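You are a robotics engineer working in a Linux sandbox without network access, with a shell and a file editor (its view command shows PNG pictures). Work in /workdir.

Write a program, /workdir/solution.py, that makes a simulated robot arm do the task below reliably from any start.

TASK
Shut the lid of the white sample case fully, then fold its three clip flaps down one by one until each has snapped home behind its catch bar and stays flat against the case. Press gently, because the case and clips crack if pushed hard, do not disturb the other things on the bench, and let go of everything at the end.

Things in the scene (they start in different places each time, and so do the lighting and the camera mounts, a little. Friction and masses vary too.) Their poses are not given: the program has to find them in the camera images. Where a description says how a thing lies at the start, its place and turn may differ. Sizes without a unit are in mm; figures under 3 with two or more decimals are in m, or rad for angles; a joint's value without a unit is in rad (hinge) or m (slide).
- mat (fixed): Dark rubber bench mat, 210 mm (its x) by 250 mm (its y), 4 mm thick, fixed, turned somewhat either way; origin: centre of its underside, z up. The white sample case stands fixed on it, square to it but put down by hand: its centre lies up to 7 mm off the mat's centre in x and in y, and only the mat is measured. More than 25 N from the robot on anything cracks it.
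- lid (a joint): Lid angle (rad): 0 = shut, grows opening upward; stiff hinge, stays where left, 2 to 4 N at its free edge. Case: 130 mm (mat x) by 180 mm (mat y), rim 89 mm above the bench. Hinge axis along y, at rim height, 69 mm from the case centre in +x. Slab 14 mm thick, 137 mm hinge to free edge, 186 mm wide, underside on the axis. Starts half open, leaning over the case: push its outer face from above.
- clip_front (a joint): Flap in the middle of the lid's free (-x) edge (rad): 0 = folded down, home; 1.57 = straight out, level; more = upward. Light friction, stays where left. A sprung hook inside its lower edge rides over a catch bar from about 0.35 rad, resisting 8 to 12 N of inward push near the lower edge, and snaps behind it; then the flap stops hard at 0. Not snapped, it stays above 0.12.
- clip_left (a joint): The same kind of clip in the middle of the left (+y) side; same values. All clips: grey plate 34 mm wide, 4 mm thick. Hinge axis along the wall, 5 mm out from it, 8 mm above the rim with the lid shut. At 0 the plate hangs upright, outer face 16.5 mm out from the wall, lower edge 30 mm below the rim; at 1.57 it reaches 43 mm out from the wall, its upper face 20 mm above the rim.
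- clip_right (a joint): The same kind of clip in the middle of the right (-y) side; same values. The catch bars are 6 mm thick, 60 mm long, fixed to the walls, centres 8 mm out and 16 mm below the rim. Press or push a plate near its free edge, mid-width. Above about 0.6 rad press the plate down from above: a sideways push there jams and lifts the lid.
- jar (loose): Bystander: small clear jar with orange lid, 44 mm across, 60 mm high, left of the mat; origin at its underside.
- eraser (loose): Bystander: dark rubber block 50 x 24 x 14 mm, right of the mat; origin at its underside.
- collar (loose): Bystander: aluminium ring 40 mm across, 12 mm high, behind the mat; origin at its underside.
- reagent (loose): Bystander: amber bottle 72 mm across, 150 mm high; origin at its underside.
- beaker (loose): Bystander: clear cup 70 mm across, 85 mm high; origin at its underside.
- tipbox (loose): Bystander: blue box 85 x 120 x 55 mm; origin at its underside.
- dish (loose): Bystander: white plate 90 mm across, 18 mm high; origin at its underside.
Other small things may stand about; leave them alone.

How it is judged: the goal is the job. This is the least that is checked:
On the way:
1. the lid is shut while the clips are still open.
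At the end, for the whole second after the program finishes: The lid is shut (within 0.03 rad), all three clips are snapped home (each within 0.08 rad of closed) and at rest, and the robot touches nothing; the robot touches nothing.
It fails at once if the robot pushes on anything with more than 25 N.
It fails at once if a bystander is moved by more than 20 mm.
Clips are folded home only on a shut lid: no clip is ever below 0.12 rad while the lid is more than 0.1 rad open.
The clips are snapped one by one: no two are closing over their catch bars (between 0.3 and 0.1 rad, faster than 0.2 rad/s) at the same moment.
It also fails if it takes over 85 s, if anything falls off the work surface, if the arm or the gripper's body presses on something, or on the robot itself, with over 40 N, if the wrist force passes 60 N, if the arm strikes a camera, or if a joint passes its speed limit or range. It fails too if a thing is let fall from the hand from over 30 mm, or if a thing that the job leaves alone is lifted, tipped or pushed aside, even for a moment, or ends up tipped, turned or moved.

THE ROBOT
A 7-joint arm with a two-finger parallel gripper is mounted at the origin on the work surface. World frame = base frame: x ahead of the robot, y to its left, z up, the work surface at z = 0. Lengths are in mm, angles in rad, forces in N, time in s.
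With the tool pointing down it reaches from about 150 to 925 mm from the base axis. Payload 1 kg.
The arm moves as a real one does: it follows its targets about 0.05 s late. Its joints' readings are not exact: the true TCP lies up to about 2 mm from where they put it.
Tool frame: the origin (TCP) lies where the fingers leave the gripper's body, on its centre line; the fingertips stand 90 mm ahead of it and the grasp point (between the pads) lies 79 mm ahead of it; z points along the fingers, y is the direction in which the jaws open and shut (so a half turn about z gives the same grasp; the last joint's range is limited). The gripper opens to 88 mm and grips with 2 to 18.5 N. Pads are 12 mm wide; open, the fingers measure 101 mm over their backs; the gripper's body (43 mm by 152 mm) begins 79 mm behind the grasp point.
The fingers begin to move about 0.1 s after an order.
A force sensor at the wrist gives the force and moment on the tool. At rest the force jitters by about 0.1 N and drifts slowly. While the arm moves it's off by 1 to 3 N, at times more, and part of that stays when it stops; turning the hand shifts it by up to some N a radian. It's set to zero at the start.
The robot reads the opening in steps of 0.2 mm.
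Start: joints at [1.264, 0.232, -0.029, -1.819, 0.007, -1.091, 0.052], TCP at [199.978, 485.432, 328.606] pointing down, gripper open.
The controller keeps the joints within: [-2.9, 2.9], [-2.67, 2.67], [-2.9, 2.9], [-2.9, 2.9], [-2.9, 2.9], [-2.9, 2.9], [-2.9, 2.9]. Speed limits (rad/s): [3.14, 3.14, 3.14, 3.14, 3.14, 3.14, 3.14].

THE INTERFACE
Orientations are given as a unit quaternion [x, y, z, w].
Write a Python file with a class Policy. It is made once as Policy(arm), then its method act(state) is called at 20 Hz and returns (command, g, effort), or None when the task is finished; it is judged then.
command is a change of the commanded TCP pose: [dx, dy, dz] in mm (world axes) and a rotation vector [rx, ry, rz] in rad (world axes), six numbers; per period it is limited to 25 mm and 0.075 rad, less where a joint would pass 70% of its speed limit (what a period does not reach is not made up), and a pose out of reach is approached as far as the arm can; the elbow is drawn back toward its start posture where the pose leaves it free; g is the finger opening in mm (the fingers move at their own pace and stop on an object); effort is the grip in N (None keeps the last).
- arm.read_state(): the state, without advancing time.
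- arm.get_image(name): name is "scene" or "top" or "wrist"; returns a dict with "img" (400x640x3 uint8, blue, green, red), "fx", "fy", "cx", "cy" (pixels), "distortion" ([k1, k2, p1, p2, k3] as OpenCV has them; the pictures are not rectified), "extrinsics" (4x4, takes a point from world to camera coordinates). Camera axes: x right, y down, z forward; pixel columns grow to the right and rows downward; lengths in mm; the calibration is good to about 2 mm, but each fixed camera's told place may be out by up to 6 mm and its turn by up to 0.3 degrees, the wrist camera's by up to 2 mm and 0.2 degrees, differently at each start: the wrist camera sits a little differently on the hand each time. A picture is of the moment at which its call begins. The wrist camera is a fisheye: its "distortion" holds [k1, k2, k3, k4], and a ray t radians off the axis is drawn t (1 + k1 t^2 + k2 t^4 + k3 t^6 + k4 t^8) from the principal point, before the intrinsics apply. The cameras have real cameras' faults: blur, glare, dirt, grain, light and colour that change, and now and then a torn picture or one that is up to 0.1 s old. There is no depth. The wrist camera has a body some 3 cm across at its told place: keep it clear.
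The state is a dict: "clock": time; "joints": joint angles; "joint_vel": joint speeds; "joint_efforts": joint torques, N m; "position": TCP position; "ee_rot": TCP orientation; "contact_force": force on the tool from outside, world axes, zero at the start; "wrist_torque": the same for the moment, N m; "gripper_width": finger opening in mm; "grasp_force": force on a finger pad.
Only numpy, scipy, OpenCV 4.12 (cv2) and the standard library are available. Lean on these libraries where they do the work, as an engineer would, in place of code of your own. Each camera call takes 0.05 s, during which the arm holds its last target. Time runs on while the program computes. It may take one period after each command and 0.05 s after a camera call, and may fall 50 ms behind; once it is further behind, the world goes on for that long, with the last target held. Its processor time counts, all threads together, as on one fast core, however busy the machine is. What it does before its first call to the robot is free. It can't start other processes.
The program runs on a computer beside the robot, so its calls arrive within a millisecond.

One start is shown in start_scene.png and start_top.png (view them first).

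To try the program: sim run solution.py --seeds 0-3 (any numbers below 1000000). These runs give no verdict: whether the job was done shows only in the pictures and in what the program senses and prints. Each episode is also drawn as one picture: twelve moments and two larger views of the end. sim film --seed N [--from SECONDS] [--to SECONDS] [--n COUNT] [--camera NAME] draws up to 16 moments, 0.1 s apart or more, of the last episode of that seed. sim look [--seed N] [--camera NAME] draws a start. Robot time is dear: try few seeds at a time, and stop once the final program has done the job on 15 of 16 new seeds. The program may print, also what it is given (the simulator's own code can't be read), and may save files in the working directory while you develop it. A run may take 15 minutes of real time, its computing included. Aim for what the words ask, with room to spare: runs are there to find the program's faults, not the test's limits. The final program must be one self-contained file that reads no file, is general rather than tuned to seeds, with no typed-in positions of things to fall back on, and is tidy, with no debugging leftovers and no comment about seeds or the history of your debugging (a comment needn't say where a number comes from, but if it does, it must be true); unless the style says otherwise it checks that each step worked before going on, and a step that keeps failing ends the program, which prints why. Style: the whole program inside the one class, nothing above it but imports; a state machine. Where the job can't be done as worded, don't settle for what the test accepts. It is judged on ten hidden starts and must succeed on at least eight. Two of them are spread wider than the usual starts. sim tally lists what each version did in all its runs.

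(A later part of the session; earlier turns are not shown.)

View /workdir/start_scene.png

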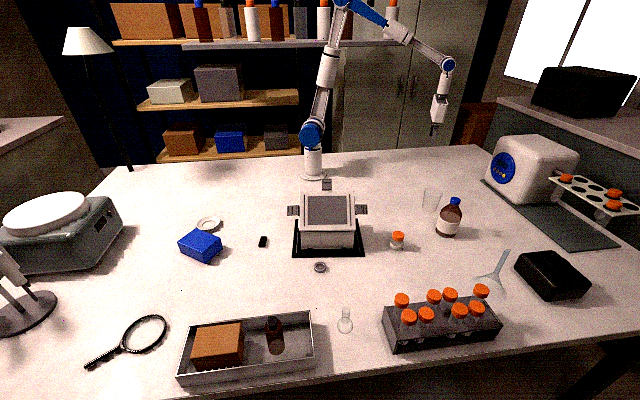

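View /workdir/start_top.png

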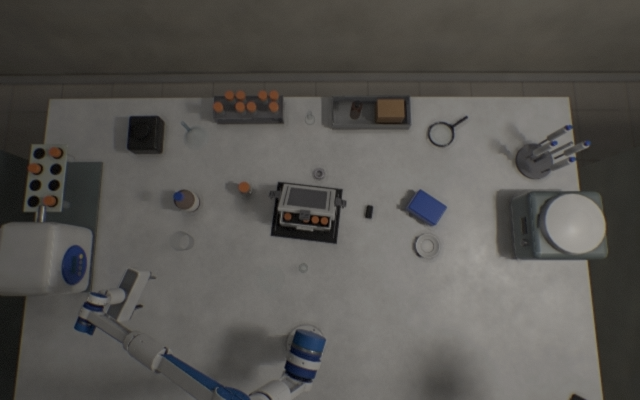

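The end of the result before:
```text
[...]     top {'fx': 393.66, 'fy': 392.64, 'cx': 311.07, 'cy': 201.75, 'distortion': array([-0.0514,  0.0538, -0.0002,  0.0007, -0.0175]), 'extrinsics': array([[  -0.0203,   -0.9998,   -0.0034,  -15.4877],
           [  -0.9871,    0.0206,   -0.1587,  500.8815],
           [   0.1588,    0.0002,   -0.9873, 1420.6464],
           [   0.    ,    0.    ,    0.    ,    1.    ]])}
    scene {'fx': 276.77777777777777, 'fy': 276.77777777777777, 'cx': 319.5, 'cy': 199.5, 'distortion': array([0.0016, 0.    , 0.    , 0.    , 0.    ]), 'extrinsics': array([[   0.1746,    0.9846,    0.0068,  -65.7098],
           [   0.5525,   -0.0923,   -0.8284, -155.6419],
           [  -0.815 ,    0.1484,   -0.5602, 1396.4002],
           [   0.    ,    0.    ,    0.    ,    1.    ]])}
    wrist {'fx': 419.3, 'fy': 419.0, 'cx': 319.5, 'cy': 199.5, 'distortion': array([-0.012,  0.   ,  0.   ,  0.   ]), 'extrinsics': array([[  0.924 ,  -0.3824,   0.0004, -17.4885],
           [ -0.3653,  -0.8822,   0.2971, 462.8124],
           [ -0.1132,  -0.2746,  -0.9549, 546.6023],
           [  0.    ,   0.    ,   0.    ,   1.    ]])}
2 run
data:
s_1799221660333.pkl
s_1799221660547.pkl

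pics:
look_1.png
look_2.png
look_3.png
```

```bash
cd /workdir; cat > dev/a.py <<'E'
import pickle,glob,numpy as np
from scipy.spatial.transform import Rotation as R
np.set_printoptions(precision=3,suppress=True)
d=pickle.load(open(sorted(glob.glob('data/s_*'))[0],'rb'))
st=d['st'];Rt=R.from_quat(st['ee_rot']).as_matrix();print(Rt)
for n in('top','scene','wrist'):
    E=np.linalg.inv(d[n][0]['extrinsics']);print(n,E[:3,3])
print(Rt.T@(E[:3,3]-st['position']));print(Rt.T@E[:3,:3])
E
python3 dev/a.py; for s in 3 4 5 6 7 8 9 10 11; do sim look --seed $s --camera top; done
```

```text
[[ 0.381  0.925 -0.   ]
 [ 0.925 -0.381 -0.001]
 [-0.001 -0.    -1.   ]]
top [ 268.559  -26.053 1482.078]
scene [1235.52  -156.903  653.718]
wrist [247.111 551.729 384.457]
[ 79.148  18.396 -56.277]
[[-0.002 -0.955 -0.296]
 [ 1.    -0.002  0.   ]
 [-0.001 -0.296  0.955]]
picture: /workdir/pics/look_4.png
picture: /workdir/pics/look_5.png
picture: /workdir/pics/look_6.png
picture: /workdir/pics/look_7.png
picture: /workdir/pics/look_8.png
picture: /workdir/pics/look_9.png
picture: /workdir/pics/look_10.png
picture: /workdir/pics/look_11.png
picture: /workdir/pics/look_12.png
```

```bash
cd /workdir; python3 -c "
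import cv2,numpy as np
I=[cv2.resize(cv2.imread('pics/look_%d.png'%i)[80:330,140:480],None,fx=1.6,fy=1.6,interpolation=cv2.INTER_CUBIC) for i in range(4,13)]
cv2.imwrite('z.png',np.vstack([np.hstack(I[i:i+3]) for i in (0,3,6)]))
"
```

View /workdir/z.png

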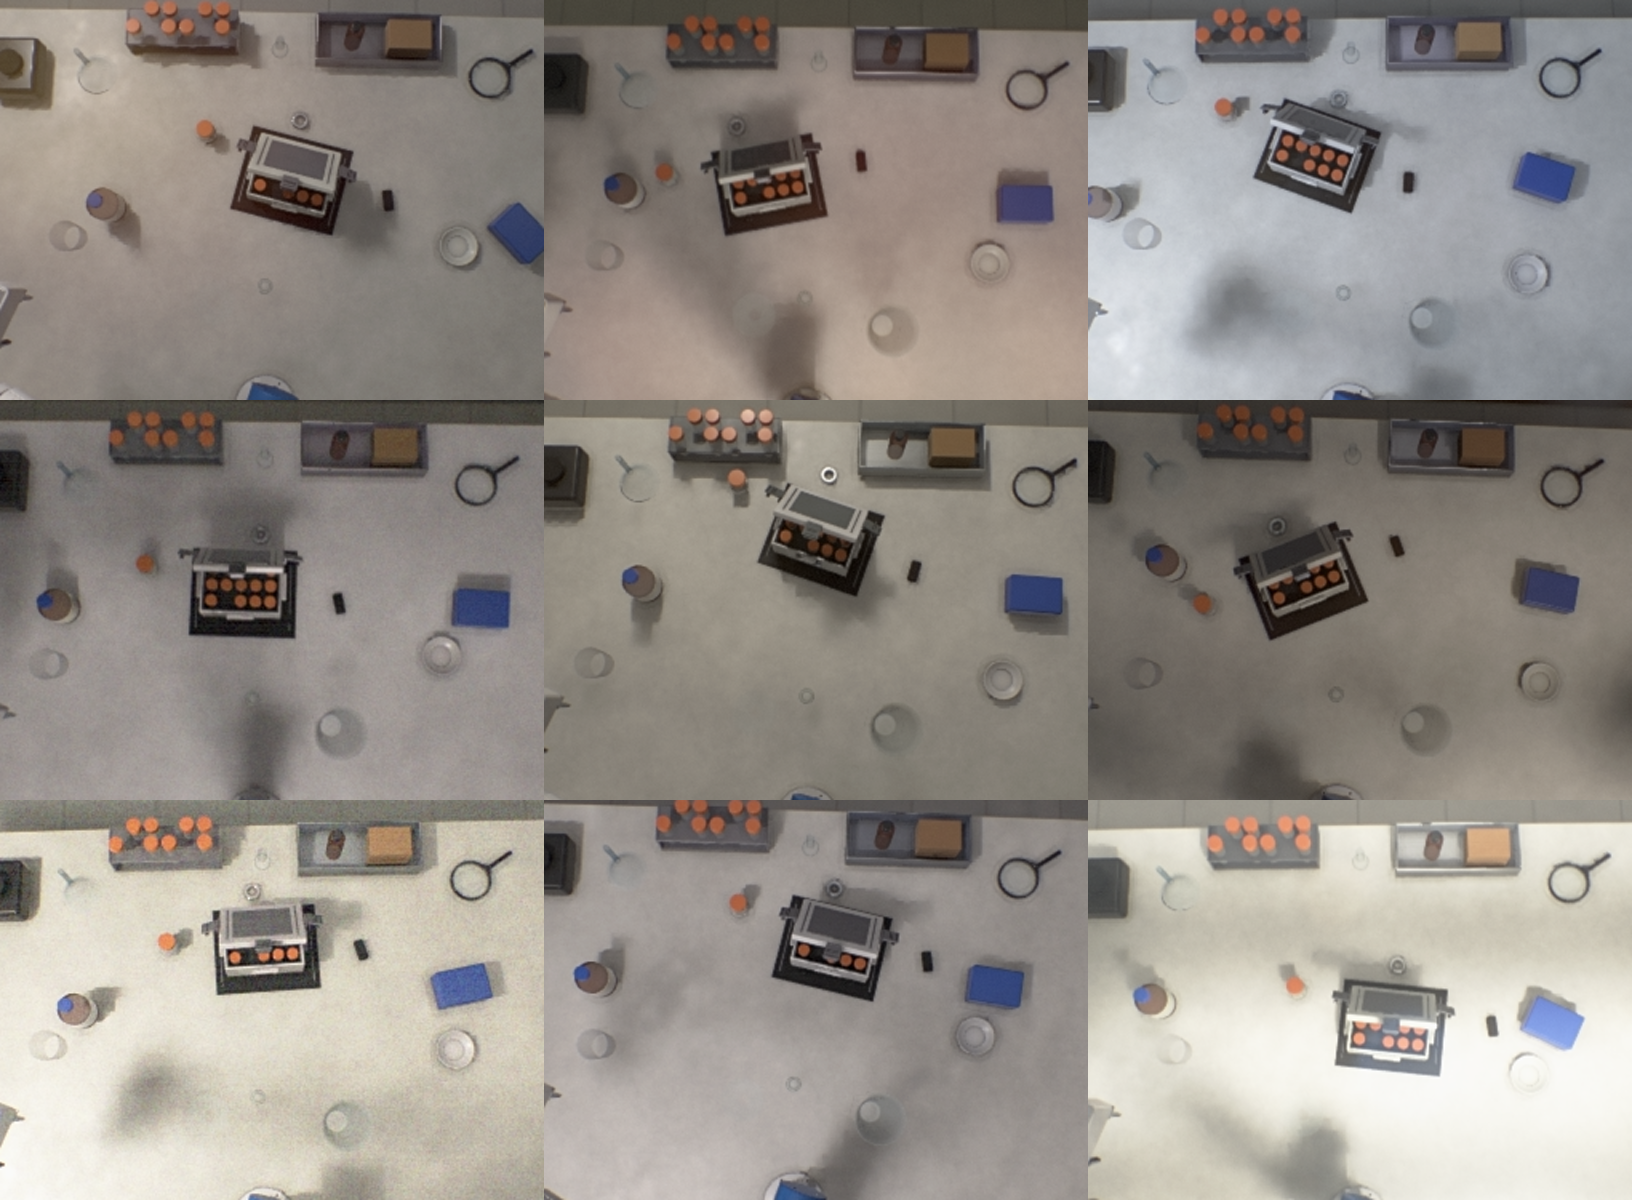

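```bash
cd /workdir; cat > dev/probe1.py <<'E'
import numpy as np, cv2, pickle, time
from scipy.spatial.transform import Rotation
class Policy:
    def __init__(s, arm):
        s.arm=arm; s.g=None; s.width=88; s.log=[]; s.shots=[]
    def project(s, shot, pts):
        K=np.array([[shot['fx'],0,shot['cx']],[0,shot['fy'],shot['cy']],[0,0,1.]])
        E=np.asarray(shot['extrinsics']); D=np.asarray(shot['distortion'],float)
        c=(pts.reshape(-1,3)@E[:3,:3].T+E[:3,3]).reshape(-1,1,3)
        f=cv2.fisheye.projectPoints if len(D)==4 else cv2.projectPoints
        return f(c,np.zeros(3),np.zeros(3),K,D)[0].reshape(pts.shape[:-1]+(2,))
    def find(s, shot):
        cell=3.; n=400; c0=np.array([450.,0])
        ax=(np.arange(n)-(n-1)/2)*cell
        co=ax[9:-1:10]*0
        g=(np.arange(40)-19.5)*cell*10
        X,Y=np.meshgrid(g+c0[0],g+c0[1])
        uv=s.project(shot,np.dstack([X,Y,np.full_like(X,4)])).astype(np.float32)
        uv=cv2.resize(uv,(n,n))
        grey=np.log(cv2.cvtColor(shot['img'],cv2.COLOR_BGR2GRAY).astype(np.float32)+10)
        plan=cv2.remap(grey,uv,None,cv2.INTER_LINEAR,borderMode=cv2.BORDER_REPLICATE)
        best=(-9,)
        for deg in np.arange(-44,45,2.):
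            M=cv2.getRotationMatrix2D(((n-1)/2,(n-1)/2),deg,1)
            t=cv2.warpAffine(plan,M,(n,n),borderMode=cv2.BORDER_REPLICATE)
            ex=cv2.blur(np.clip(np.roll(t,2,1)-np.roll(t,-2,1),-.6,.6),(3,81))
            ey=cv2.blur(np.clip(np.roll(t,2,0)-np.roll(t,-2,0),-.6,.6),(67,3))
            sides=np.array([np.roll(ex,35,1),np.roll(ey,42,0),-np.roll(ey,-42,0),-np.roll(ex,-35,1)])
            sc=sides[:3].min(0)+sides.mean(0)
            r,c=np.unravel_index(sc.argmax(),sc.shape)
            if sc[r,c]>best[0]:
                p=cv2.invertAffineTransform(M)@[c,r,1]
                best=(sc[r,c],*(c0+(p-(n-1)/2)*cell),np.radians(deg))
        return best
    def cmd(s,tip,rot):
        d=(tip-rot.apply([0,0,90]))-(s.tip-s.rot.apply([0,0,90])); r=(rot*s.rot.inv()).as_rotvec()
        s.tip,s.rot=tip,rot
        return np.r_[d,r],s.width,18
    def move(s,tip,rot,v=250):
        t0,r0=s.tip,s.rot; rv=(rot*r0.inv()).as_rotvec()
        n=int(max(np.linalg.norm(tip-t0)/v,np.linalg.norm(rv)/.8,.3)*20)
        for i in range(1,n+1):
            k=i/n;k=k*k*(3-2*k)
            yield s.cmd(t0+(tip-t0)*k,Rotation.from_rotvec(rv*k)*r0)
    def hold(s,n):
        for i in range(n): yield s.cmd(s.tip,s.rot)
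    def snap(s,tag,cam='wrist'):
        s.shots.append((tag,s.arm.get_image(cam),s.arm.read_state()))
    def run(s):
        s.snap('top','top'); t=time.process_time()
        b=s.find(s.shots[-1][1]); print(b,time.process_time()-t); s.mat=b
        Y=Rotation.from_euler('z',b[3]); W=lambda *p: np.r_[b[1],b[2],0]+Y.apply(p)
        O=lambda tilt: Y*Rotation.from_euler('y',tilt)*Rotation.from_euler('x',np.pi)
        yield from s.move(s.tip+[0,0,60],s.rot)
        yield from s.move(W(10,0,300),O(0)); yield from s.hold(8); s.snap('open');s.snap('opens','scene')
        s.width=0
        def arc(a): return W(69-112*np.cos(a)+20*np.sin(a),0,89+112*np.sin(a)+20*np.cos(a)-6*np.cos(a))
        yield from s.move(arc(1.5)+[0,0,90],O(.5));s.snap('x')
        yield from s.move(arc(1.5),O(.5),120); yield from s.hold(6)
        f0=s.st['contact_force'].copy(); a=1.5
        while a>-.1:
            f=np.linalg.norm(s.st['contact_force']-f0)
            if f>11: break
            a-=(.02 if a>.2 else .003)
            yield s.cmd(arc(a),O(.5*max(a,0)/1.5))
        print(a,f)
        yield from s.hold(6)
        yield from s.move(s.tip+[0,0,30],O(0)); s.width=88
        yield from s.move(W(0,0,220),O(0)); yield from s.hold(8); s.snap('shut');s.snap('shuts','scene')
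        yield from s.move(W(-30,0,160),O(0)); yield from s.hold(8); s.snap('shut2')
        yield from s.move(W(-40,0,250),O(-.3)); yield from s.hold(8); s.snap('shut3')
        yield from s.move(W(-20,0,200),O(0)*Rotation.from_euler('z',-1.57)); yield from s.hold(8); s.snap('shut4')
    def act(s, st):
        s.st=st
        if s.g is None:
            s.rot=Rotation.from_quat(st['ee_rot']); s.tip=st['position']+s.rot.apply([0,0,90]); s.g=s.run()
        s.log.append((st,s.tip,s.rot.as_quat()))
        c=next(s.g,None)
        if c is None: pickle.dump(dict(log=s.log,shots=s.shots,mat=s.mat),open('/workdir/data/p_%d.pkl'%int(time.time()*1000),'wb'))
        return c
E
cat > dev/t.py <<'E'
import sys;sys.path.insert(0,'dev')
from probe1 import *
import glob
d=pickle.load(open(sorted(glob.glob('data/s_*'))[0],'rb'));P=Policy(None);I=[]
for i in range(4,13):
    sh=dict(d['top'][0]);sh['img']=im=cv2.imread('pics/look_%d.png'%i)
    t=time.time();b=P.find(sh);print(np.round(b,2),time.time()-t)
    c=Rotation.from_euler('z',b[3]).apply([[105,125,4],[105,-125,4],[-105,-125,4],[-105,125,4]])+[b[1],b[2],0]
    cv2.polylines(im,[P.project(sh,c).round().astype(np.int32)],True,(0,255,0));I.append(im[100:280,180:420])
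cv2.imwrite('z.png',np.vstack([np.hstack(I[i:i+3]) for i in (0,3,6)]))
E
python3 dev/t.py
```

View /workdir/z.png

```text
[ 1.0800e+00  5.4409e+02 -6.9110e+01 -2.8000e-01] 0.07436108589172363
[9.7000e-01 5.3569e+02 9.2790e+01 1.7000e-01] 0.06688499450683594
[ 1.0000e+00  6.0881e+02  8.1070e+01 -3.5000e-01] 0.0641486644744873
[ 9.8000e-01  5.1319e+02  4.7320e+01 -3.0000e-02] 0.06954503059387207
[ 8.1000e-01  6.4284e+02 -3.2690e+01 -3.1000e-01] 0.06643390655517578
[1.0400e+00 5.4459e+02 1.1425e+02 3.8000e-01] 0.06795692443847656
[ 1.0000e+00  6.1987e+02 -7.5800e+00  3.0000e-02] 0.06869721412658691
[ 9.4000e-01  6.2503e+02 -6.0640e+01 -2.4000e-01] 0.06790423393249512
[ 9.6000e-01  4.2942e+02 -9.2540e+01 -1.4000e-01] 0.06797504425048828
```

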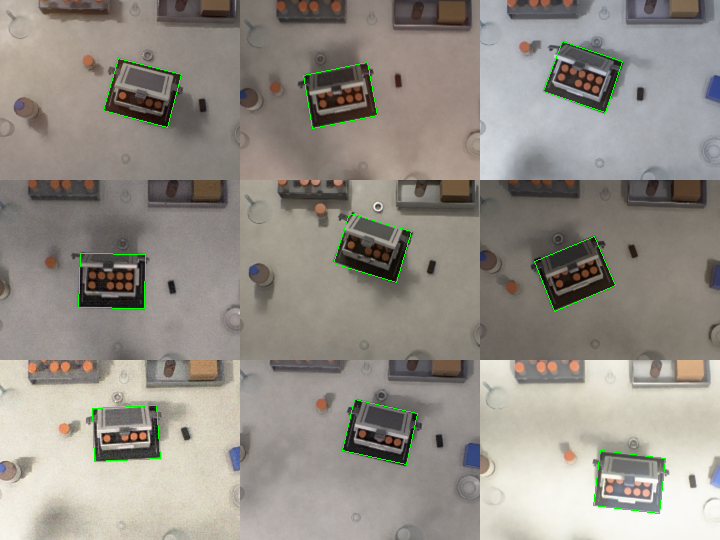

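```bash
cd /workdir; sim run dev/probe1.py --seeds 0; cat > dev/v.py <<'E'
import pickle,glob,numpy as np,cv2,sys
np.set_printoptions(precision=2,suppress=True,linewidth=200)
d=pickle.load(open(sorted(glob.glob('data/p_*'))[-1],'rb'))
I=[s[1]['img'] for s in d['shots'][1:]]
while len(I)%2: I.append(I[0]*0)
cv2.imwrite('z.png',np.vstack([np.hstack(I[i:i+2]) for i in range(0,len(I),2)]))
from scipy.spatial.transform import Rotation as R
for k,(st,tip,q) in enumerate(d['log']):
    t=st['position']+R.from_quat(st['ee_rot']).apply([0,0,90])
    if k%3==0 or (np.linalg.norm(st['contact_force'])>5): print('%.2f'%st['clock'],tip,t-tip,st['contact_force'],st['gripper_width'].__round__(1))
E
python3 dev/v.py
```

View /workdir/z.png

```text
seed 0: ran (18.43 s, 0.08 s of it while the program computed)
  peaks (forces smoothed over 0.04 s; joint_speed as a share of its limit): {'wrist_N': 8.0, 'joint_speed': 0.47}
  printed:
    (np.float32(0.5554584), np.float64(569.1138259904171), np.float64(50.56081939530512), np.float64(-0.3839724354387525)) 0.08348087300000001
    -0.013000000000001215 11.243995631908309
seed 0 drawn, picture: /workdir/pics/film_3_0.png
1 run
0.00 [199.9  485.48 238.23] [0. 0. 0.] [0. 0. 0.] 88.2
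0.28 [199.9  485.48 268.23] [ -0.7   -1.95 -15.99] [ 0.1  -1.07 -1.55] 88.0
0.43 [199.9  485.48 298.23] [ 0.71  1.2  -3.58] [-0.29 -0.26  1.54] 88.0
0.58 [204.52 480.12 298.25] [-3.    4.42  1.13] [-1.11  0.67 -0.77] 88.0
0.73 [217.54 465.03 298.32] [-5.85  5.99 -0.63] [-0.25  0.03 -0.43] 88.0
0.88 [237.7  441.67 298.41] [-6.65  7.5   0.  ] [ 0.12 -0.53 -0.49] 88.0
1.03 [263.74 411.5  298.53] [-7.81  8.92  0.33] [1.77 0.26 0.57] 88.0
1.18 [294.39 375.96 298.67] [-8.9  10.11  0.44] [ 2.94 -1.   -0.12] 88.0
1.33 [328.41 336.54 298.83] [-9.84 10.95  0.51] [ 2.63 -1.35 -0.44] 88.0
1.43 [352.33 308.82 298.94] [-10.32  11.27   0.64] [ 4.73 -2.78 -0.49] 88.0
1.48 [364.52 294.68 299.  ] [-10.88  10.94   0.72] [ 4.95 -2.24  0.28] 88.0
1.58 [389.15 266.15 299.12] [-11.65  10.46   0.55] [ 5.33 -2.51  0.16] 88.0
1.63 [401.48 251.85 299.17] [-11.63  10.52   0.59] [ 5.84 -3.68  0.84] 88.0
1.68 [413.77 237.61 299.23] [-11.64  10.49   0.64] [ 5.47 -4.17 -0.3 ] 88.0
1.73 [425.96 223.48 299.29] [-11.61  10.39   0.66] [ 6.97 -3.71 -0.18] 88.0
1.78 [438.01 209.51 299.34] [-11.54  10.23   0.67] [ 4.81 -4.23 -0.25] 88.0
1.83 [449.88 195.75 299.4 ] [-11.43  10.02   0.68] [ 6.29 -4.87 -0.12] 88.0
1.88 [461.52 182.27 299.45] [-11.26   9.76   0.68] [ 6.97 -5.88 -0.45] 88.0
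1.93 [472.87 169.11 299.51] [-11.05   9.45   0.68] [ 7.6  -5.9   0.37] 88.0
1.98 [483.9  156.33 299.56] [-10.79   9.07   0.68] [ 6.91 -6.81 -0.17] 88.0
2.03 [494.55 143.98 299.61] [-10.48   8.66   0.68] [ 7.77 -6.47  0.09] 88.0
2.08 [504.79 132.12 299.66] [-10.12   8.2    0.67] [ 6.86 -7.29 -0.21] 88.0
2.13 [514.55 120.8  299.7 ] [-9.69  7.69  0.67] [ 6.83 -7.37  0.29] 88.0
2.18 [523.81 110.07 299.75] [-9.2   7.13  0.65] [ 6.4  -7.87 -0.36] 88.0
2.23 [532.5   99.99 299.79] [-8.71  6.51  0.64] [ 6.97 -7.88  0.14] 88.0
2.28 [540.59  90.62 299.82] [-8.18  5.83  0.63] [ 7.97 -7.57  0.18] 88.0
2.33 [548.03  82.   299.86] [-7.6   5.1   0.62] [ 7.48 -8.01 -0.22] 88.0
2.38 [554.76  74.2  299.89] [-6.97  4.14  0.63] [ 6.75 -9.43 -0.71] 88.0
2.43 [560.75  67.26 299.92] [-6.3   2.58  0.73] [ 7.42 -9.22 -0.63] 88.0
2.48 [565.94  61.24 299.94] [-5.6   0.89  0.85] [  6.92 -10.18  -0.61] 88.0
2.53 [570.3   56.19 299.96] [-4.87 -0.33  0.89] [  5.76 -10.16   0.2 ] 88.0
2.58 [573.77  52.17 299.98] [-4.09 -1.28  0.89] [  7.19 -10.14  -0.01] 88.0
2.63 [576.3   49.23 299.99] [-3.15 -1.83  0.85] [  7.27 -10.52  -0.2 ] 88.0
2.68 [577.86  47.43 300.  ] [-2.08 -1.93  0.74] [  6.97 -10.37  -0.53] 88.0
2.73 [578.39  46.81 300.  ] [-0.96 -2.2   0.63] [  7.19 -10.36  -0.7 ] 88.0
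2.78 [578.39  46.81 300.  ] [-0.28 -2.11  0.34] [  7.23 -10.33  -0.47] 88.0
2.83 [578.39  46.81 300.  ] [ 0.11 -1.27 -0.03] [  7.03 -10.15  -0.08] 88.0
2.88 [578.39  46.81 300.  ] [ 0.44 -0.39  0.08] [  7.02 -10.41  -0.13] 88.0
2.93 [578.39  46.81 300.  ] [0.57 0.13 0.32] [  7.28 -10.04  -0.15] 88.0
2.98 [578.39  46.81 300.  ] [0.45 0.31 0.43] [  7.18 -10.12  -0.04] 88.0
3.03 [578.39  46.81 300.  ] [0.33 0.32 0.45] [  7.26 -10.2   -0.24] 88.0
3.08 [578.39  46.81 300.  ] [0.24 0.28 0.44] [  7.39 -10.06  -0.26] 88.0
3.13 [578.39  46.81 300.  ] [0.18 0.22 0.43] [  7.26 -10.11  -0.38] 88.0
3.28 [579.68  46.29 299.84] [-1.57  0.45  0.64] [ 7.1  -9.99 -0.24] 88.0
3.33 [583.26  44.84 299.39] [-5.69  1.35  1.37] [ 5.98 -9.96 -0.47] 88.0
3.38 [588.68  42.66 298.7 ] [-8.53  2.63  2.51] [ 5.92 -9.84 -0.56] 84.0
3.43 [595.46  39.92 297.85] [-9.75  3.61  3.53] [ 5.87 -9.73 -0.09] 76.5
3.48 [603.16  36.81 296.88] [-9.88  4.06  4.04] [ 6.37 -9.11 -1.27] 67.8
3.53 [611.31  33.51 295.85] [-9.59  4.05  4.06] [ 7.04 -9.76 -2.71] 58.5
3.58 [619.47  30.22 294.83] [-8.89  3.66  3.68] [  6.63 -10.1   -2.22] 49.4
3.63 [627.17  27.11 293.86] [-7.82  2.99  3.  ] [  6.04 -10.24  -3.94] 40.1
3.68 [633.95  24.36 293.01] [-6.38  2.09  2.07] [  6.66 -10.19  -3.2 ] 30.7
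3.73 [639.36  22.18 292.32] [-4.57  1.02  0.92] [ 6.53 -9.95 -3.94] 21.4
3.78 [642.95  20.73 291.87] [-2.35 -0.21 -0.44] [  6.63 -10.35  -3.75] 12.1
3.83 [644.24  20.21 291.71] [ 0.28 -1.58 -1.96] [  6.85 -10.28  -4.31] 4.5
3.93 [644.24  20.21 290.56] [ 1.03 -1.84 -1.15] [ 5.37 -9.35 -4.48] 0.6
3.98 [644.24  20.21 287.34] [ 0.49 -1.3   2.38] [ 5.22 -9.52 -3.46] 0.4
4.03 [644.24  20.21 282.35] [ 0.4  -0.49  5.47] [ 5.23 -9.25 -3.3 ] 0.4
4.08 [644.24  20.21 275.92] [0.27 0.22 7.53] [  5.94 -10.06  -3.99] 0.4
4.13 [644.24  20.21 268.38] [-0.01  0.62  9.3 ] [  5.76 -10.82  -3.85] 0.4
4.18 [644.24  20.21 260.03] [-0.12  0.75 10.18] [  5.72 -10.33  -3.9 ] 0.4
4.23 [644.24  20.21 251.2 ] [-0.23  0.75 10.32] [  5.62 -10.47  -3.68] 0.4
4.28 [644.24  20.21 242.22] [-0.36  0.74 10.14] [ 5.56 -9.6  -4.17] 0.4
4.33 [644.24  20.21 233.39] [-0.47  0.73  9.75] [ 5.17 -9.63 -4.23] 0.4
4.38 [644.24  20.21 225.04] [-0.56  0.73  9.16] [ 4.61 -9.21 -4.43] 0.4
4.43 [644.24  20.21 217.5 ] [-0.63  0.74  8.28] [ 5.32 -9.36 -4.22] 0.4
4.48 [644.24  20.21 211.07] [-0.63  0.7   7.03] [ 5.4  -9.1  -4.45] 0.4
4.53 [644.24  20.21 206.08] [-0.6  0.6  5.4] [ 5.84 -9.16 -4.67] 0.4
4.58 [644.24  20.21 202.86] [-0.58  0.48  3.48] [ 5.72 -9.72 -4.61] 0.4
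4.63 [644.24  20.21 201.71] [-0.57  0.35  1.33] [ 5.54 -9.46 -4.67] 0.4
4.68 [644.24  20.21 201.71] [-0.46  0.22  0.06] [ 5.19 -9.82 -4.34] 0.4
4.73 [644.24  20.21 201.71] [-0.14  0.08 -0.27] [ 5.57 -9.67 -4.14] 0.4
4.78 [644.24  20.21 201.71] [ 0.17 -0.02 -0.49] [ 5.46 -9.71 -4.39] 0.4
4.83 [644.24  20.21 201.71] [ 0.26 -0.08 -0.55] [ 5.46 -9.65 -4.29] 0.4
4.88 [644.24  20.21 201.71] [ 0.25 -0.11 -0.48] [ 5.45 -9.64 -4.26] 0.4
4.93 [644.24  20.21 201.71] [ 0.22 -0.14 -0.33] [ 5.56 -9.4  -4.33] 0.4
4.98 [642.14  21.06 201.81] [ 2.38 -0.99 -0.65] [ 6.18 -9.93 -4.31] 0.4
5.03 [640.04  21.91 201.86] [ 2.78 -1.34 -0.9 ] [ 6.08 -9.64 -4.26] 0.4
5.08 [637.93  22.76 201.87] [ 2.19 -1.89 -0.61] [ 5.65 -9.78 -4.47] 0.4
5.13 [635.82  23.61 201.83] [ 1.81 -2.22 -0.07] [  5.16 -10.01  -4.56] 0.4
5.18 [633.71  24.46 201.75] [ 1.72 -2.26  0.42] [  5.37 -10.54  -4.  ] 0.4
5.23 [631.6   25.31 201.62] [ 1.75 -2.1   0.72] [  6.06 -10.07  -3.86] 0.4
5.28 [629.49  26.17 201.45] [ 1.78 -1.85  0.84] [  6.11 -10.02  -4.11] 0.4
5.33 [627.39  27.02 201.23] [ 1.79 -1.61  0.86] [ 5.77 -9.61 -4.28] 0.4
5.38 [625.28  27.87 200.97] [ 1.79 -1.4   0.83] [ 5.9  -9.39 -3.55] 0.4
5.43 [623.18  28.72 200.66] [ 1.79 -1.22  0.81] [  5.94 -10.14  -3.83] 0.4
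5.48 [621.08  29.56 200.31] [ 1.79 -1.09  0.79] [  5.89 -10.04  -3.77] 0.4
5.53 [618.99  30.41 199.92] [ 1.8  -0.99  0.8 ] [  6.16 -10.05  -3.54] 0.4
5.58 [616.9   31.25 199.47] [ 1.8  -0.92  0.81] [ 5.72 -9.83 -3.4 ] 0.4
5.63 [614.82  32.1  198.99] [ 1.8  -0.86  0.83] [ 5.59 -9.51 -3.59] 0.4
5.68 [612.74  32.93 198.46] [ 1.79 -0.83  0.85] [ 6.28 -9.89 -3.2 ] 0.4
5.73 [610.68  33.77 197.89] [ 1.79 -0.8   0.88] [  6.62 -10.16  -2.65] 0.4
5.78 [608.62  34.6  197.27] [ 1.79 -0.8   0.91] [  6.23 -10.18  -3.13] 0.4
5.83 [606.57  35.43 196.61] [ 1.78 -0.79  0.94] [ 6.34 -9.88 -3.56] 0.4
5.88 [604.54  36.25 195.91] [ 1.78 -0.78  0.98] [  6.41 -10.31  -2.83] 0.4
5.93 [602.51  37.07 195.17] [ 1.77 -0.79  1.01] [ 6.66 -9.82 -2.99] 0.4
5.98 [600.5   37.88 194.38] [ 1.76 -0.78  1.05] [ 6.38 -9.52 -2.72] 0.4
6.03 [598.5   38.69 193.55] [ 1.75 -0.78  1.08] [ 6.35 -9.67 -3.08] 0.4
6.08 [596.51  39.49 192.68] [ 1.74 -0.78  1.11] [ 6.26 -9.3  -3.5 ] 0.4
6.13 [594.54  40.29 191.76] [ 1.73 -0.78  1.15] [  5.94 -10.14  -3.15] 0.4
6.18 [592.59  41.08 190.81] [ 1.72 -0.78  1.19] [ 6.33 -9.98 -2.6 ] 0.4
6.23 [590.65  41.86 189.81] [ 1.7  -0.77  1.22] [  6.01 -10.37  -2.89] 0.4
6.28 [588.72  42.64 188.78] [ 1.69 -0.77  1.25] [ 5.89 -9.89 -2.9 ] 0.4
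6.33 [586.82  43.41 187.7 ] [ 1.67 -0.76  1.29] [  6.19 -10.01  -2.47] 0.4
6.38 [584.93  44.17 186.59] [ 1.66 -0.75  1.32] [  6.46 -10.14  -2.54] 0.4
6.43 [583.06  44.92 185.44] [ 1.64 -0.75  1.35] [  6.14 -10.    -2.75] 0.4
6.48 [581.22  45.67 184.24] [ 1.63 -0.74  1.38] [  6.09 -10.12  -2.46] 0.4
6.53 [579.39  46.41 183.01] [ 1.61 -0.7   1.41] [  6.06 -10.47  -2.54] 0.4
6.58 [577.59  47.14 181.74] [ 1.6  -0.65  1.44] [  6.17 -10.01  -2.52] 0.4
6.63 [575.8   47.86 180.44] [ 2.04 -0.77  1.71] [  7.23 -10.48  -1.25] 0.4
6.68 [574.04  48.57 179.1 ] [ 2.43 -0.84  2.06] [  8.25 -10.81  -1.25] 0.4
6.73 [572.31  49.27 177.72] [ 2.46 -0.8   2.13] [  7.79 -11.25  -1.6 ] 0.4
6.78 [570.59  49.96 176.31] [ 2.29 -0.68  2.01] [  7.4  -11.36  -1.81] 0.4
6.83 [568.91  50.64 174.86] [ 2.08 -0.53  1.85] [  8.06 -11.39  -1.96] 0.4
6.88 [567.25  51.32 173.38] [ 1.89 -0.35  1.71] [  8.29 -11.03  -1.33] 0.4
6.93 [565.61  51.98 171.86] [ 1.75 -0.24  1.64] [  8.03 -10.93  -1.52] 0.4
6.98 [564.    52.63 170.31] [ 1.69 -0.17  1.64] [  7.95 -10.8   -1.79] 0.4
7.03 [562.42  53.26 168.73] [ 1.65 -0.11  1.69] [  8.43 -11.38  -1.94] 0.4
7.08 [560.87  53.89 167.12] [ 1.59 -0.06  1.73] [  8.18 -10.53  -1.5 ] 0.4
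7.13 [559.35  54.51 165.47] [ 1.53 -0.    1.78] [  7.84 -10.24  -1.03] 0.4
7.18 [557.85  55.11 163.79] [1.47 0.03 1.82] [  8.07 -10.08  -1.27] 0.4
7.23 [556.39  55.7  162.09] [1.41 0.05 1.84] [ 8.34 -9.77 -1.71] 0.4
7.28 [554.96  56.28 160.35] [1.35 0.06 1.87] [  8.36 -10.38  -1.45] 0.4
7.33 [553.56  56.85 158.59] [1.29 0.07 1.89] [  8.07 -10.51  -1.42] 0.4
7.38 [552.19  57.4  156.8 ] [1.23 0.05 1.91] [  8.14 -10.17  -1.  ] 0.4
7.43 [550.85  57.94 154.98] [1.18 0.04 1.93] [  8.04 -10.08  -1.17] 0.4
7.48 [549.54  58.47 153.14] [1.13 0.   1.95] [ 8.2  -9.83 -1.04] 0.4
7.53 [548.27  58.98 151.27] [ 1.08 -0.03  1.96] [ 8.25 -9.57 -0.87] 0.4
7.58 [547.03  59.48 149.37] [ 1.04 -0.08  1.97] [ 8.39 -9.84 -1.17] 0.4
7.63 [545.83  59.97 147.45] [ 0.99 -0.13  1.98] [ 7.71 -9.74 -0.97] 0.4
7.68 [544.66  60.44 145.51] [ 0.95 -0.19  1.99] [ 7.39 -9.85 -0.59] 0.4
7.73 [543.53  60.9  143.54] [ 0.92 -0.24  2.  ] [ 7.69 -9.38 -0.76] 0.4
7.78 [542.43  61.34 141.56] [ 0.88 -0.3   2.01] [ 8.01 -9.37 -0.84] 0.4
7.83 [541.37  61.77 139.55] [ 0.85 -0.35  2.02] [ 7.8  -9.78 -0.27] 0.4
7.88 [540.35  62.18 137.52] [ 0.82 -0.39  2.03] [ 7.71 -9.81  0.01] 0.4
7.93 [539.36  62.58 135.47] [ 0.79 -0.43  2.05] [ 7.8  -9.41 -0.41] 0.4
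7.98 [538.41  62.96 133.41] [ 0.77 -0.47  2.06] [  7.26 -10.32  -0.25] 0.4
8.03 [537.5   63.33 131.32] [ 0.73 -0.5   2.07] [  7.75 -10.24  -0.43] 0.4
8.08 [536.63  63.69 129.22] [ 0.7  -0.53  2.08] [ 7.83 -9.74 -0.19] 0.4
8.13 [535.79  64.02 127.1 ] [ 0.67 -0.54  2.1 ] [  7.47 -10.35  -0.29] 0.4
8.18 [535.    64.34 124.97] [ 0.64 -0.55  2.11] [  7.54 -10.12  -0.09] 0.4
8.23 [534.88  64.39 124.65] [-0.54 -0.26  0.55] [  6.89 -10.29  -0.06] 0.4
8.28 [534.77  64.44 124.33] [-1.08 -0.14  0.05] [  7.01 -10.29  -0.33] 0.4
8.33 [534.65  64.48 124.01] [-0.89 -0.18  0.19] [  6.34 -10.67   0.4 ] 0.4
8.38 [534.54  64.53 123.69] [-0.54 -0.19  0.35] [  6.17 -10.33   0.34] 0.4
8.43 [534.43  64.57 123.36] [-0.29 -0.21  0.45] [  6.13 -10.46   0.3 ] 0.4
8.48 [534.32  64.62 123.04] [-0.16 -0.23  0.51] [  6.45 -10.37   0.36] 0.4
8.53 [534.21  64.66 122.72] [-0.08 -0.23  0.53] [  6.51 -10.03   0.13] 0.4
8.58 [534.1   64.71 122.39] [-0.06 -0.24  0.55] [  6.41 -10.09   0.01] 0.4
8.63 [533.99  64.75 122.07] [-0.02 -0.24  0.56] [  6.42 -10.52  -0.16] 0.4
8.68 [533.88  64.8  121.75] [ 0.03 -0.24  0.57] [  6.32 -10.37  -0.03] 0.4
8.73 [533.77  64.84 121.42] [ 0.06 -0.25  0.59] [  6.67 -10.23   0.25] 0.4
8.78 [533.67  64.88 121.1 ] [ 0.08 -0.26  0.6 ] [  6.76 -10.23   0.09] 0.4
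8.83 [533.56  64.93 120.77] [ 0.1  -0.25  0.61] [  6.39 -10.21   0.01] 0.4
8.88 [533.46  64.97 120.45] [ 0.12 -0.25  0.62] [  6.42 -10.17  -0.02] 0.4
8.93 [533.35  65.01 120.12] [ 0.13 -0.26  0.62] [  6.15 -10.32   0.17] 0.4
8.98 [533.25  65.05 119.8 ] [ 0.15 -0.26  0.63] [  6.3  -10.61   0.39] 0.4
9.03 [533.15  65.09 119.47] [ 0.16 -0.27  0.64] [  6.32 -10.8    0.41] 0.4
9.08 [533.05  65.13 119.15] [ 0.18 -0.26  0.64] [  6.01 -10.79   0.22] 0.4
9.13 [532.95  65.17 118.82] [ 0.2  -0.27  0.65] [  6.37 -10.63   0.2 ] 0.4
9.18 [532.85  65.21 118.49] [ 0.21 -0.27  0.65] [  6.46 -10.62   0.29] 0.4
9.23 [532.75  65.25 118.16] [ 0.23 -0.27  0.66] [  6.4  -10.59   0.19] 0.4
9.28 [532.65  65.29 117.84] [ 0.25 -0.27  0.66] [  6.63 -10.62   0.47] 0.4
9.33 [532.56  65.33 117.51] [ 0.26 -0.28  0.67] [  6.84 -10.5    0.25] 0.4
9.38 [532.46  65.37 117.18] [ 0.27 -0.27  0.68] [  6.99 -10.45   0.09] 0.4
9.43 [532.37  65.41 116.85] [ 0.29 -0.27  0.68] [  6.74 -10.6    0.16] 0.4
9.48 [532.27  65.45 116.53] [ 0.3  -0.27  0.69] [  7.01 -10.75   0.04] 0.4
9.53 [532.18  65.48 116.2 ] [ 0.31 -0.27  0.7 ] [  7.23 -10.79  -0.18] 0.4
9.58 [532.09  65.52 115.87] [ 0.33 -0.26  0.7 ] [  6.93 -10.75   0.08] 0.4
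9.63 [532.    65.56 115.54] [ 0.34 -0.24  0.69] [  7.08 -10.78   0.07] 0.4
9.68 [531.91  65.59 115.21] [ 0.36 -0.21  0.68] [  7.02 -11.06   0.14] 0.4
9.73 [531.82  65.63 114.88] [ 0.37 -0.18  0.69] [  7.12 -10.96  -0.03] 0.4
9.78 [531.73  65.66 114.55] [ 0.38 -0.16  0.7 ] [  7.07 -11.04   0.03] 0.4
9.83 [531.64  65.7  114.22] [ 0.38 -0.13  0.71] [  7.3  -10.83   0.3 ] 0.4
9.88 [531.56  65.73 113.89] [ 0.38 -0.11  0.72] [  7.19 -10.93   0.19] 0.4
9.93 [531.47  65.77 113.56] [ 0.36 -0.09  0.71] [  7.05 -10.73   0.37] 0.4
9.98 [531.39  65.8  113.23] [ 0.35 -0.06  0.71] [  7.09 -10.82   0.28] 0.4
10.03 [531.3   65.84 112.9 ] [ 0.34 -0.04  0.71] [  7.11 -10.46  -0.03] 0.4
10.08 [531.22  65.87 112.57] [ 0.32 -0.02  0.71] [  7.29 -10.28   0.21] 0.4
10.13 [531.14  65.9  112.24] [ 0.3  -0.01  0.7 ] [  7.63 -10.25   0.13] 0.4
10.18 [531.06  65.94 111.91] [ 0.28 -0.    0.69] [  7.51 -10.24   0.19] 0.4
10.23 [530.98  65.97 111.57] [0.27 0.   0.69] [  7.3  -10.36   0.18] 0.4
10.28 [530.9   66.   111.24] [0.25 0.01 0.69] [  7.52 -10.56   0.14] 0.4
10.33 [530.82  66.03 110.91] [0.24 0.01 0.68] [  7.63 -10.42   0.14] 0.4
10.38 [530.74  66.06 110.58] [0.23 0.   0.68] [  7.32 -10.35   0.23] 0.4
10.43 [530.67  66.09 110.25] [0.21 0.01 0.68] [  7.53 -10.26   0.17] 0.4
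10.48 [530.59  66.12 109.91] [0.2  0.   0.68] [ 7.58 -9.99  0.21] 0.4
10.53 [530.52  66.15 109.58] [ 0.19 -0.01  0.69] [  7.39 -10.1    0.19] 0.4
10.58 [530.45  66.18 109.25] [ 0.18 -0.02  0.69] [  7.39 -10.11   0.3 ] 0.4
10.63 [530.37  66.21 108.91] [ 0.18 -0.02  0.7 ] [  7.58 -10.36   0.41] 0.4
10.68 [530.3   66.24 108.58] [ 0.17 -0.03  0.71] [  7.67 -10.18   0.51] 0.4
10.73 [530.23  66.27 108.25] [ 0.18 -0.04  0.73] [  7.42 -10.23   0.35] 0.4
10.78 [530.16  66.3  107.91] [ 0.17 -0.06  0.74] [  7.13 -10.25   0.52] 0.4
10.83 [530.09  66.33 107.58] [ 0.18 -0.06  0.76] [  7.26 -10.16   0.51] 0.4
10.88 [530.02  66.35 107.24] [ 0.17 -0.07  0.79] [ 7.23 -9.99  0.72] 0.4
10.93 [529.96  66.38 106.91] [ 0.17 -0.09  0.81] [  7.35 -10.14   0.14] 0.4
10.98 [529.89  66.41 106.58] [ 0.18 -0.09  0.83] [  7.52 -10.07   0.18] 0.4
11.03 [529.83  66.43 106.24] [ 0.2  -0.1   0.87] [  7.41 -10.17   0.19] 0.4
11.08 [529.76  66.46 105.91] [ 0.19 -0.11  0.89] [  7.3  -10.27  -0.11] 0.4
11.13 [529.7   66.49 105.57] [ 0.19 -0.12  0.92] [  7.16 -10.4    0.14] 0.4
11.18 [529.64  66.51 105.24] [ 0.21 -0.13  0.95] [  7.15 -10.15  -0.14] 0.4
11.23 [529.58  66.54 104.9 ] [ 0.21 -0.13  0.98] [  7.12 -10.04   0.02] 0.4
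11.28 [529.51  66.56 104.57] [ 0.22 -0.14  1.02] [  6.96 -10.31  -0.02] 0.4
11.33 [529.46  66.58 104.23] [ 0.24 -0.15  1.06] [  6.88 -10.32  -0.03] 0.4
11.38 [529.4   66.61 103.9 ] [ 0.24 -0.16  1.11] [  6.87 -10.24   0.16] 0.4
11.43 [529.34  66.63 103.56] [ 0.25 -0.16  1.14] [  7.24 -10.14  -0.09] 0.4
11.48 [529.28  66.65 103.22] [ 0.27 -0.16  1.19] [  7.12 -10.18  -0.13] 0.4
11.53 [529.23  66.68 102.89] [ 0.25 -0.17  1.24] [  7.14 -10.22   0.31] 0.4
11.58 [529.17  66.7  102.55] [ 0.22 -0.17  1.25] [  7.3  -10.09   0.13] 0.4
11.63 [529.12  66.72 102.22] [ 0.24 -0.18  1.27] [  6.73 -10.09   3.25] 0.4
11.68 [529.06  66.74 101.88] [ 0.3  -0.2   1.57] [ 6.18 -9.98  5.26] 0.4
11.73 [529.01  66.76 101.54] [ 0.37 -0.22  1.87] [  5.31 -10.04   6.89] 0.4
11.78 [529.01  66.76 101.54] [ 0.37 -0.22  1.87] [  4.93 -10.05   7.64] 0.4
11.83 [529.01  66.76 101.54] [ 0.37 -0.22  1.86] [  4.71 -10.03   7.61] 0.4
11.88 [529.01  66.76 101.54] [ 0.37 -0.22  1.86] [  4.67 -10.05   7.62] 0.4
11.93 [529.01  66.76 101.54] [ 0.37 -0.22  1.86] [  4.78 -10.05   7.62] 0.4
11.98 [529.01  66.76 101.54] [ 0.37 -0.22  1.86] [  4.82 -10.02   7.63] 0.4
12.03 [529.01  66.76 101.54] [ 0.37 -0.22  1.86] [  4.8  -10.1    7.55] 0.4
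12.08 [529.01  66.76 103.77] [ 0.36 -0.22 -0.35] [  5.56 -10.01   6.68] 0.4
12.13 [529.01  66.76 109.32] [-0.72 -0.33 -5.36] [  6.95 -10.13  -1.2 ] 0.4
12.18 [529.01  66.76 116.54] [-2.76 -0.61 -9.15] [  6.9  -10.13  -1.07] 0.4
12.23 [529.01  66.76 123.77] [-2.85 -0.53 -9.57] [  6.72 -10.04  -0.06] 0.4
12.28 [529.01  66.76 129.32] [-1.76 -0.39 -7.11] [  7.02 -10.06  -0.17] 0.4
12.33 [529.01  66.76 131.54] [-0.38 -0.21 -2.65] [ 7.09 -9.89  1.17] 0.4
12.38 [531.23  65.87 136.44] [-2.09  0.74 -3.53] [  6.47 -10.18  -0.34] 0.4
12.43 [536.96  63.55 149.08] [ -7.32   2.43 -11.32] [ 6.03 -9.36 -1.43] 0.4
12.48 [544.8   60.39 166.36] [-11.17   3.35 -17.81] [ 5.94 -8.99 -1.2 ] 4.5
12.53 [553.33  56.94 185.18] [-11.52   3.66 -19.77] [ 6.49 -8.17 -0.37] 12.1
12.58 [561.16  53.77 202.46] [ -9.16   3.27 -17.36] [ 7.13 -9.67 -0.3 ] 20.8
12.63 [566.89  51.46 215.1 ] [ -5.22   2.1  -11.52] [ 6.88 -9.91  1.55] 29.9
12.68 [569.11  50.56 220.  ] [-0.1   0.29 -2.88] [  7.42 -11.23   1.43] 39.2
12.73 [569.11  50.56 220.  ] [ 3.11 -0.95  3.03] [  7.49 -10.67   1.55] 48.5
12.78 [569.11  50.56 220.  ] [ 2.22 -0.97  2.84] [ 7.13 -9.99  0.09] 57.9
12.83 [569.11  50.56 220.  ] [ 0.61 -0.53  1.61] [  6.87 -10.26   0.03] 67.2
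12.88 [569.11  50.56 220.  ] [-0.42 -0.14  0.81] [  6.82 -10.19  -0.03] 76.5
12.93 [569.11  50.56 220.  ] [-0.68  0.1   0.56] [  6.91 -10.4   -0.05] 83.7
12.98 [569.11  50.56 220.  ] [-0.64  0.17  0.55] [  7.04 -10.5    0.13] 86.5
13.03 [569.11  50.56 220.  ] [-0.61  0.13  0.54] [  7.11 -10.5    0.1 ] 87.6
13.08 [569.11  50.56 220.  ] [-0.57  0.06  0.47] [  7.28 -10.39   0.25] 87.8
13.23 [567.05  51.39 215.56] [ 1.93 -0.89  4.19] [  7.1  -10.28   0.62] 88.0
13.28 [561.9   53.47 204.44] [ 6.8  -2.57 11.45] [  7.66 -10.92   0.94] 88.0
13.33 [555.21  56.18 190.  ] [ 9.41 -3.43 15.78] [  7.58 -10.4    1.04] 88.0
13.38 [548.51  58.89 175.56] [ 8.68 -3.53 15.57] [  7.36 -10.42  -0.24] 88.0
13.43 [543.36  60.97 164.44] [ 5.26 -2.98 11.39] [ 5.67 -9.79  0.27] 88.0
13.48 [541.3  61.8 160. ] [ 0.17 -1.9   3.89] [ 5.33 -9.33 -1.38] 88.0
13.53 [541.3  61.8 160. ] [-3.21 -1.07 -1.76] [ 6.04 -9.23 -1.77] 88.0
13.58 [541.3  61.8 160. ] [-2.48 -0.72 -1.98] [  7.16 -10.29  -0.31] 88.0
13.63 [541.3  61.8 160. ] [-1.09 -0.49 -1.17] [  6.89 -10.62  -0.46] 88.0
13.68 [541.3  61.8 160. ] [-0.05 -0.31 -0.57] [  7.16 -10.25  -0.12] 88.0
13.73 [541.3  61.8 160. ] [ 0.3  -0.22 -0.33] [  7.23 -10.26  -0.15] 88.0
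13.78 [541.3  61.8 160. ] [ 0.32 -0.08 -0.31] [  7.17 -10.19  -0.18] 88.0
13.83 [541.3  61.8 160. ] [ 0.3   0.08 -0.27] [  6.91 -10.35  -0.27] 88.0
13.88 [541.3  61.8 160. ] [ 0.3   0.21 -0.13] [  7.   -10.12  -0.19] 88.0
13.98 [540.78  62.01 164.99] [ 1.31 -0.05 -4.14] [  7.16 -10.16  -0.28] 88.0
14.03 [539.46  62.54 177.84] [  3.3   -1.11 -12.11] [  7.33 -10.2   -1.18] 88.0
14.08 [537.65  63.27 195.42] [  4.12  -1.99 -18.04] [  7.36 -10.08   0.63] 88.0
14.13 [535.68  64.07 214.58] [  3.95  -2.25 -19.51] [  6.37 -10.37   0.4 ] 88.0
14.18 [533.86  64.8  232.16] [  3.38  -1.79 -16.7 ] [ 6.31 -9.75  2.16] 88.0
14.23 [532.54  65.34 245.01] [  2.39  -0.76 -10.49] [ 5.9  -9.97  2.56] 88.0
14.28 [532.03  65.55 250.  ] [ 0.96  0.71 -1.51] [ 6.36 -9.95  3.96] 88.0
14.33 [532.03  65.55 250.  ] [0.07 1.9  4.9 ] [ 6.19 -9.93  3.93] 88.0
14.38 [532.03  65.55 250.  ] [0.33 2.04 5.17] [  6.99 -10.37   2.76] 88.0
14.43 [532.03  65.55 250.  ] [0.5  1.77 3.48] [  6.82 -10.21   1.99] 88.0
14.48 [532.03  65.55 250.  ] [0.63 1.47 1.88] [  6.81 -10.1    2.63] 88.0
14.53 [532.03  65.55 250.  ] [0.64 1.09 0.85] [  6.95 -10.09   2.73] 88.0
14.58 [532.03  65.55 250.  ] [0.56 0.72 0.3 ] [  6.85 -10.14   2.14] 88.0
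14.63 [532.03  65.55 250.  ] [0.48 0.41 0.1 ] [  6.78 -10.44   2.26] 88.0
14.68 [532.03  65.55 250.  ] [0.42 0.18 0.05] [  6.78 -10.05   2.24] 88.0
14.78 [532.06  65.53 249.9 ] [ 0.31 -0.08  0.06] [  6.8  -10.02   2.42] 88.0
14.83 [532.17  65.49 249.62] [ 0.2  -0.16  0.27] [  6.65 -10.07   2.38] 88.0
14.88 [532.34  65.42 249.16] [-0.04 -0.45  0.52] [  6.9  -10.29   2.21] 88.0
14.93 [532.57  65.32 248.53] [-0.35 -1.14  0.7 ] [ 6.96 -9.75  2.32] 88.0
14.98 [532.86  65.21 247.75] [-0.77 -1.85  0.65] [ 6.44 -9.51  2.2 ] 88.0
15.03 [533.21  65.07 246.81] [-1.26 -2.17  0.41] [ 6.71 -9.8   2.47] 88.0
15.08 [533.6   64.91 245.75] [-1.56 -2.23  0.31] [ 6.56 -8.72  2.5 ] 88.0
15.13 [534.05  64.73 244.55] [-1.65 -2.2   0.38] [ 5.94 -8.74  2.23] 88.0
15.18 [534.53  64.53 243.24] [-1.59 -2.14  0.53] [ 7.11 -8.06  2.38] 88.0
15.23 [535.06  64.32 241.82] [-1.42 -2.06  0.69] [ 7.44 -7.93  1.94] 88.0
15.28 [535.62  64.09 240.31] [-1.45 -2.06  0.8 ] [ 7.16 -7.71  2.  ] 88.0
15.33 [536.21  63.85 238.71] [-1.49 -2.07  0.88] [ 6.45 -7.06  1.45] 88.0
15.38 [536.83  63.6  237.04] [-1.52 -2.09  0.95] [ 6.68 -7.57  2.05] 88.0
15.43 [537.48  63.34 235.3 ] [-1.55 -2.11  1.02] [ 7.06 -6.77  1.6 ] 88.0
15.48 [538.15  63.07 233.5 ] [-1.57 -2.12  1.07] [ 6.21 -6.06  2.33] 88.0
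15.53 [538.83  62.8  231.66] [-1.58 -2.14  1.11] [ 6.27 -5.86  1.38] 88.0
15.58 [539.53  62.52 229.78] [-1.59 -2.17  1.15] [ 6.56 -5.67  1.52] 88.0
15.63 [540.23  62.23 227.88] [-1.59 -2.18  1.17] [ 6.59 -4.74  1.32] 88.0
15.68 [540.94  61.94 225.96] [-1.58 -2.21  1.19] [ 6.57 -4.1   1.13] 88.0
15.73 [541.65  61.65 224.04] [-1.57 -2.23  1.19] [ 6.52 -3.73  1.45] 88.0
15.78 [542.37  61.37 222.12] [-1.55 -2.24  1.18] [ 5.72 -2.88  0.91] 88.0
15.83 [543.07  61.08 220.22] [-1.53 -2.26  1.16] [ 5.2  -2.69  1.17] 88.0
15.88 [543.77  60.8  218.34] [-1.51 -2.27  1.12] [ 5.18 -2.16  0.73] 88.0
15.93 [544.45  60.53 216.5 ] [-1.48 -2.28  1.08] [ 4.47 -1.86  0.33] 88.0
16.08 [546.38  59.74 211.29] [-1.38 -2.3   0.89] [ 3.82 -1.15  0.4 ] 88.0
16.23 [548.06  59.07 206.76] [-1.31 -2.1   0.58] [ 1.94 -0.58  0.21] 88.0
16.38 [549.39  58.53 203.19] [-1.18 -2.08  0.21] [ 0.65 -0.42 -0.2 ] 88.0
16.53 [550.26  58.18 200.84] [-1.02 -2.05 -0.23] [0.14 0.28 0.16] 88.0
16.68 [550.57  58.05 200.  ] [-0.7  -2.14 -0.6 ] [-0.55  0.17 -0.18] 88.0
16.83 [550.57  58.05 200.  ] [-0.17 -0.51 -0.03] [-0.14  0.25 -0.29] 88.0
16.98 [550.57  58.05 200.  ] [-0.02 -0.38  0.32] [ 0.09 -0.06 -0.06] 88.0
```

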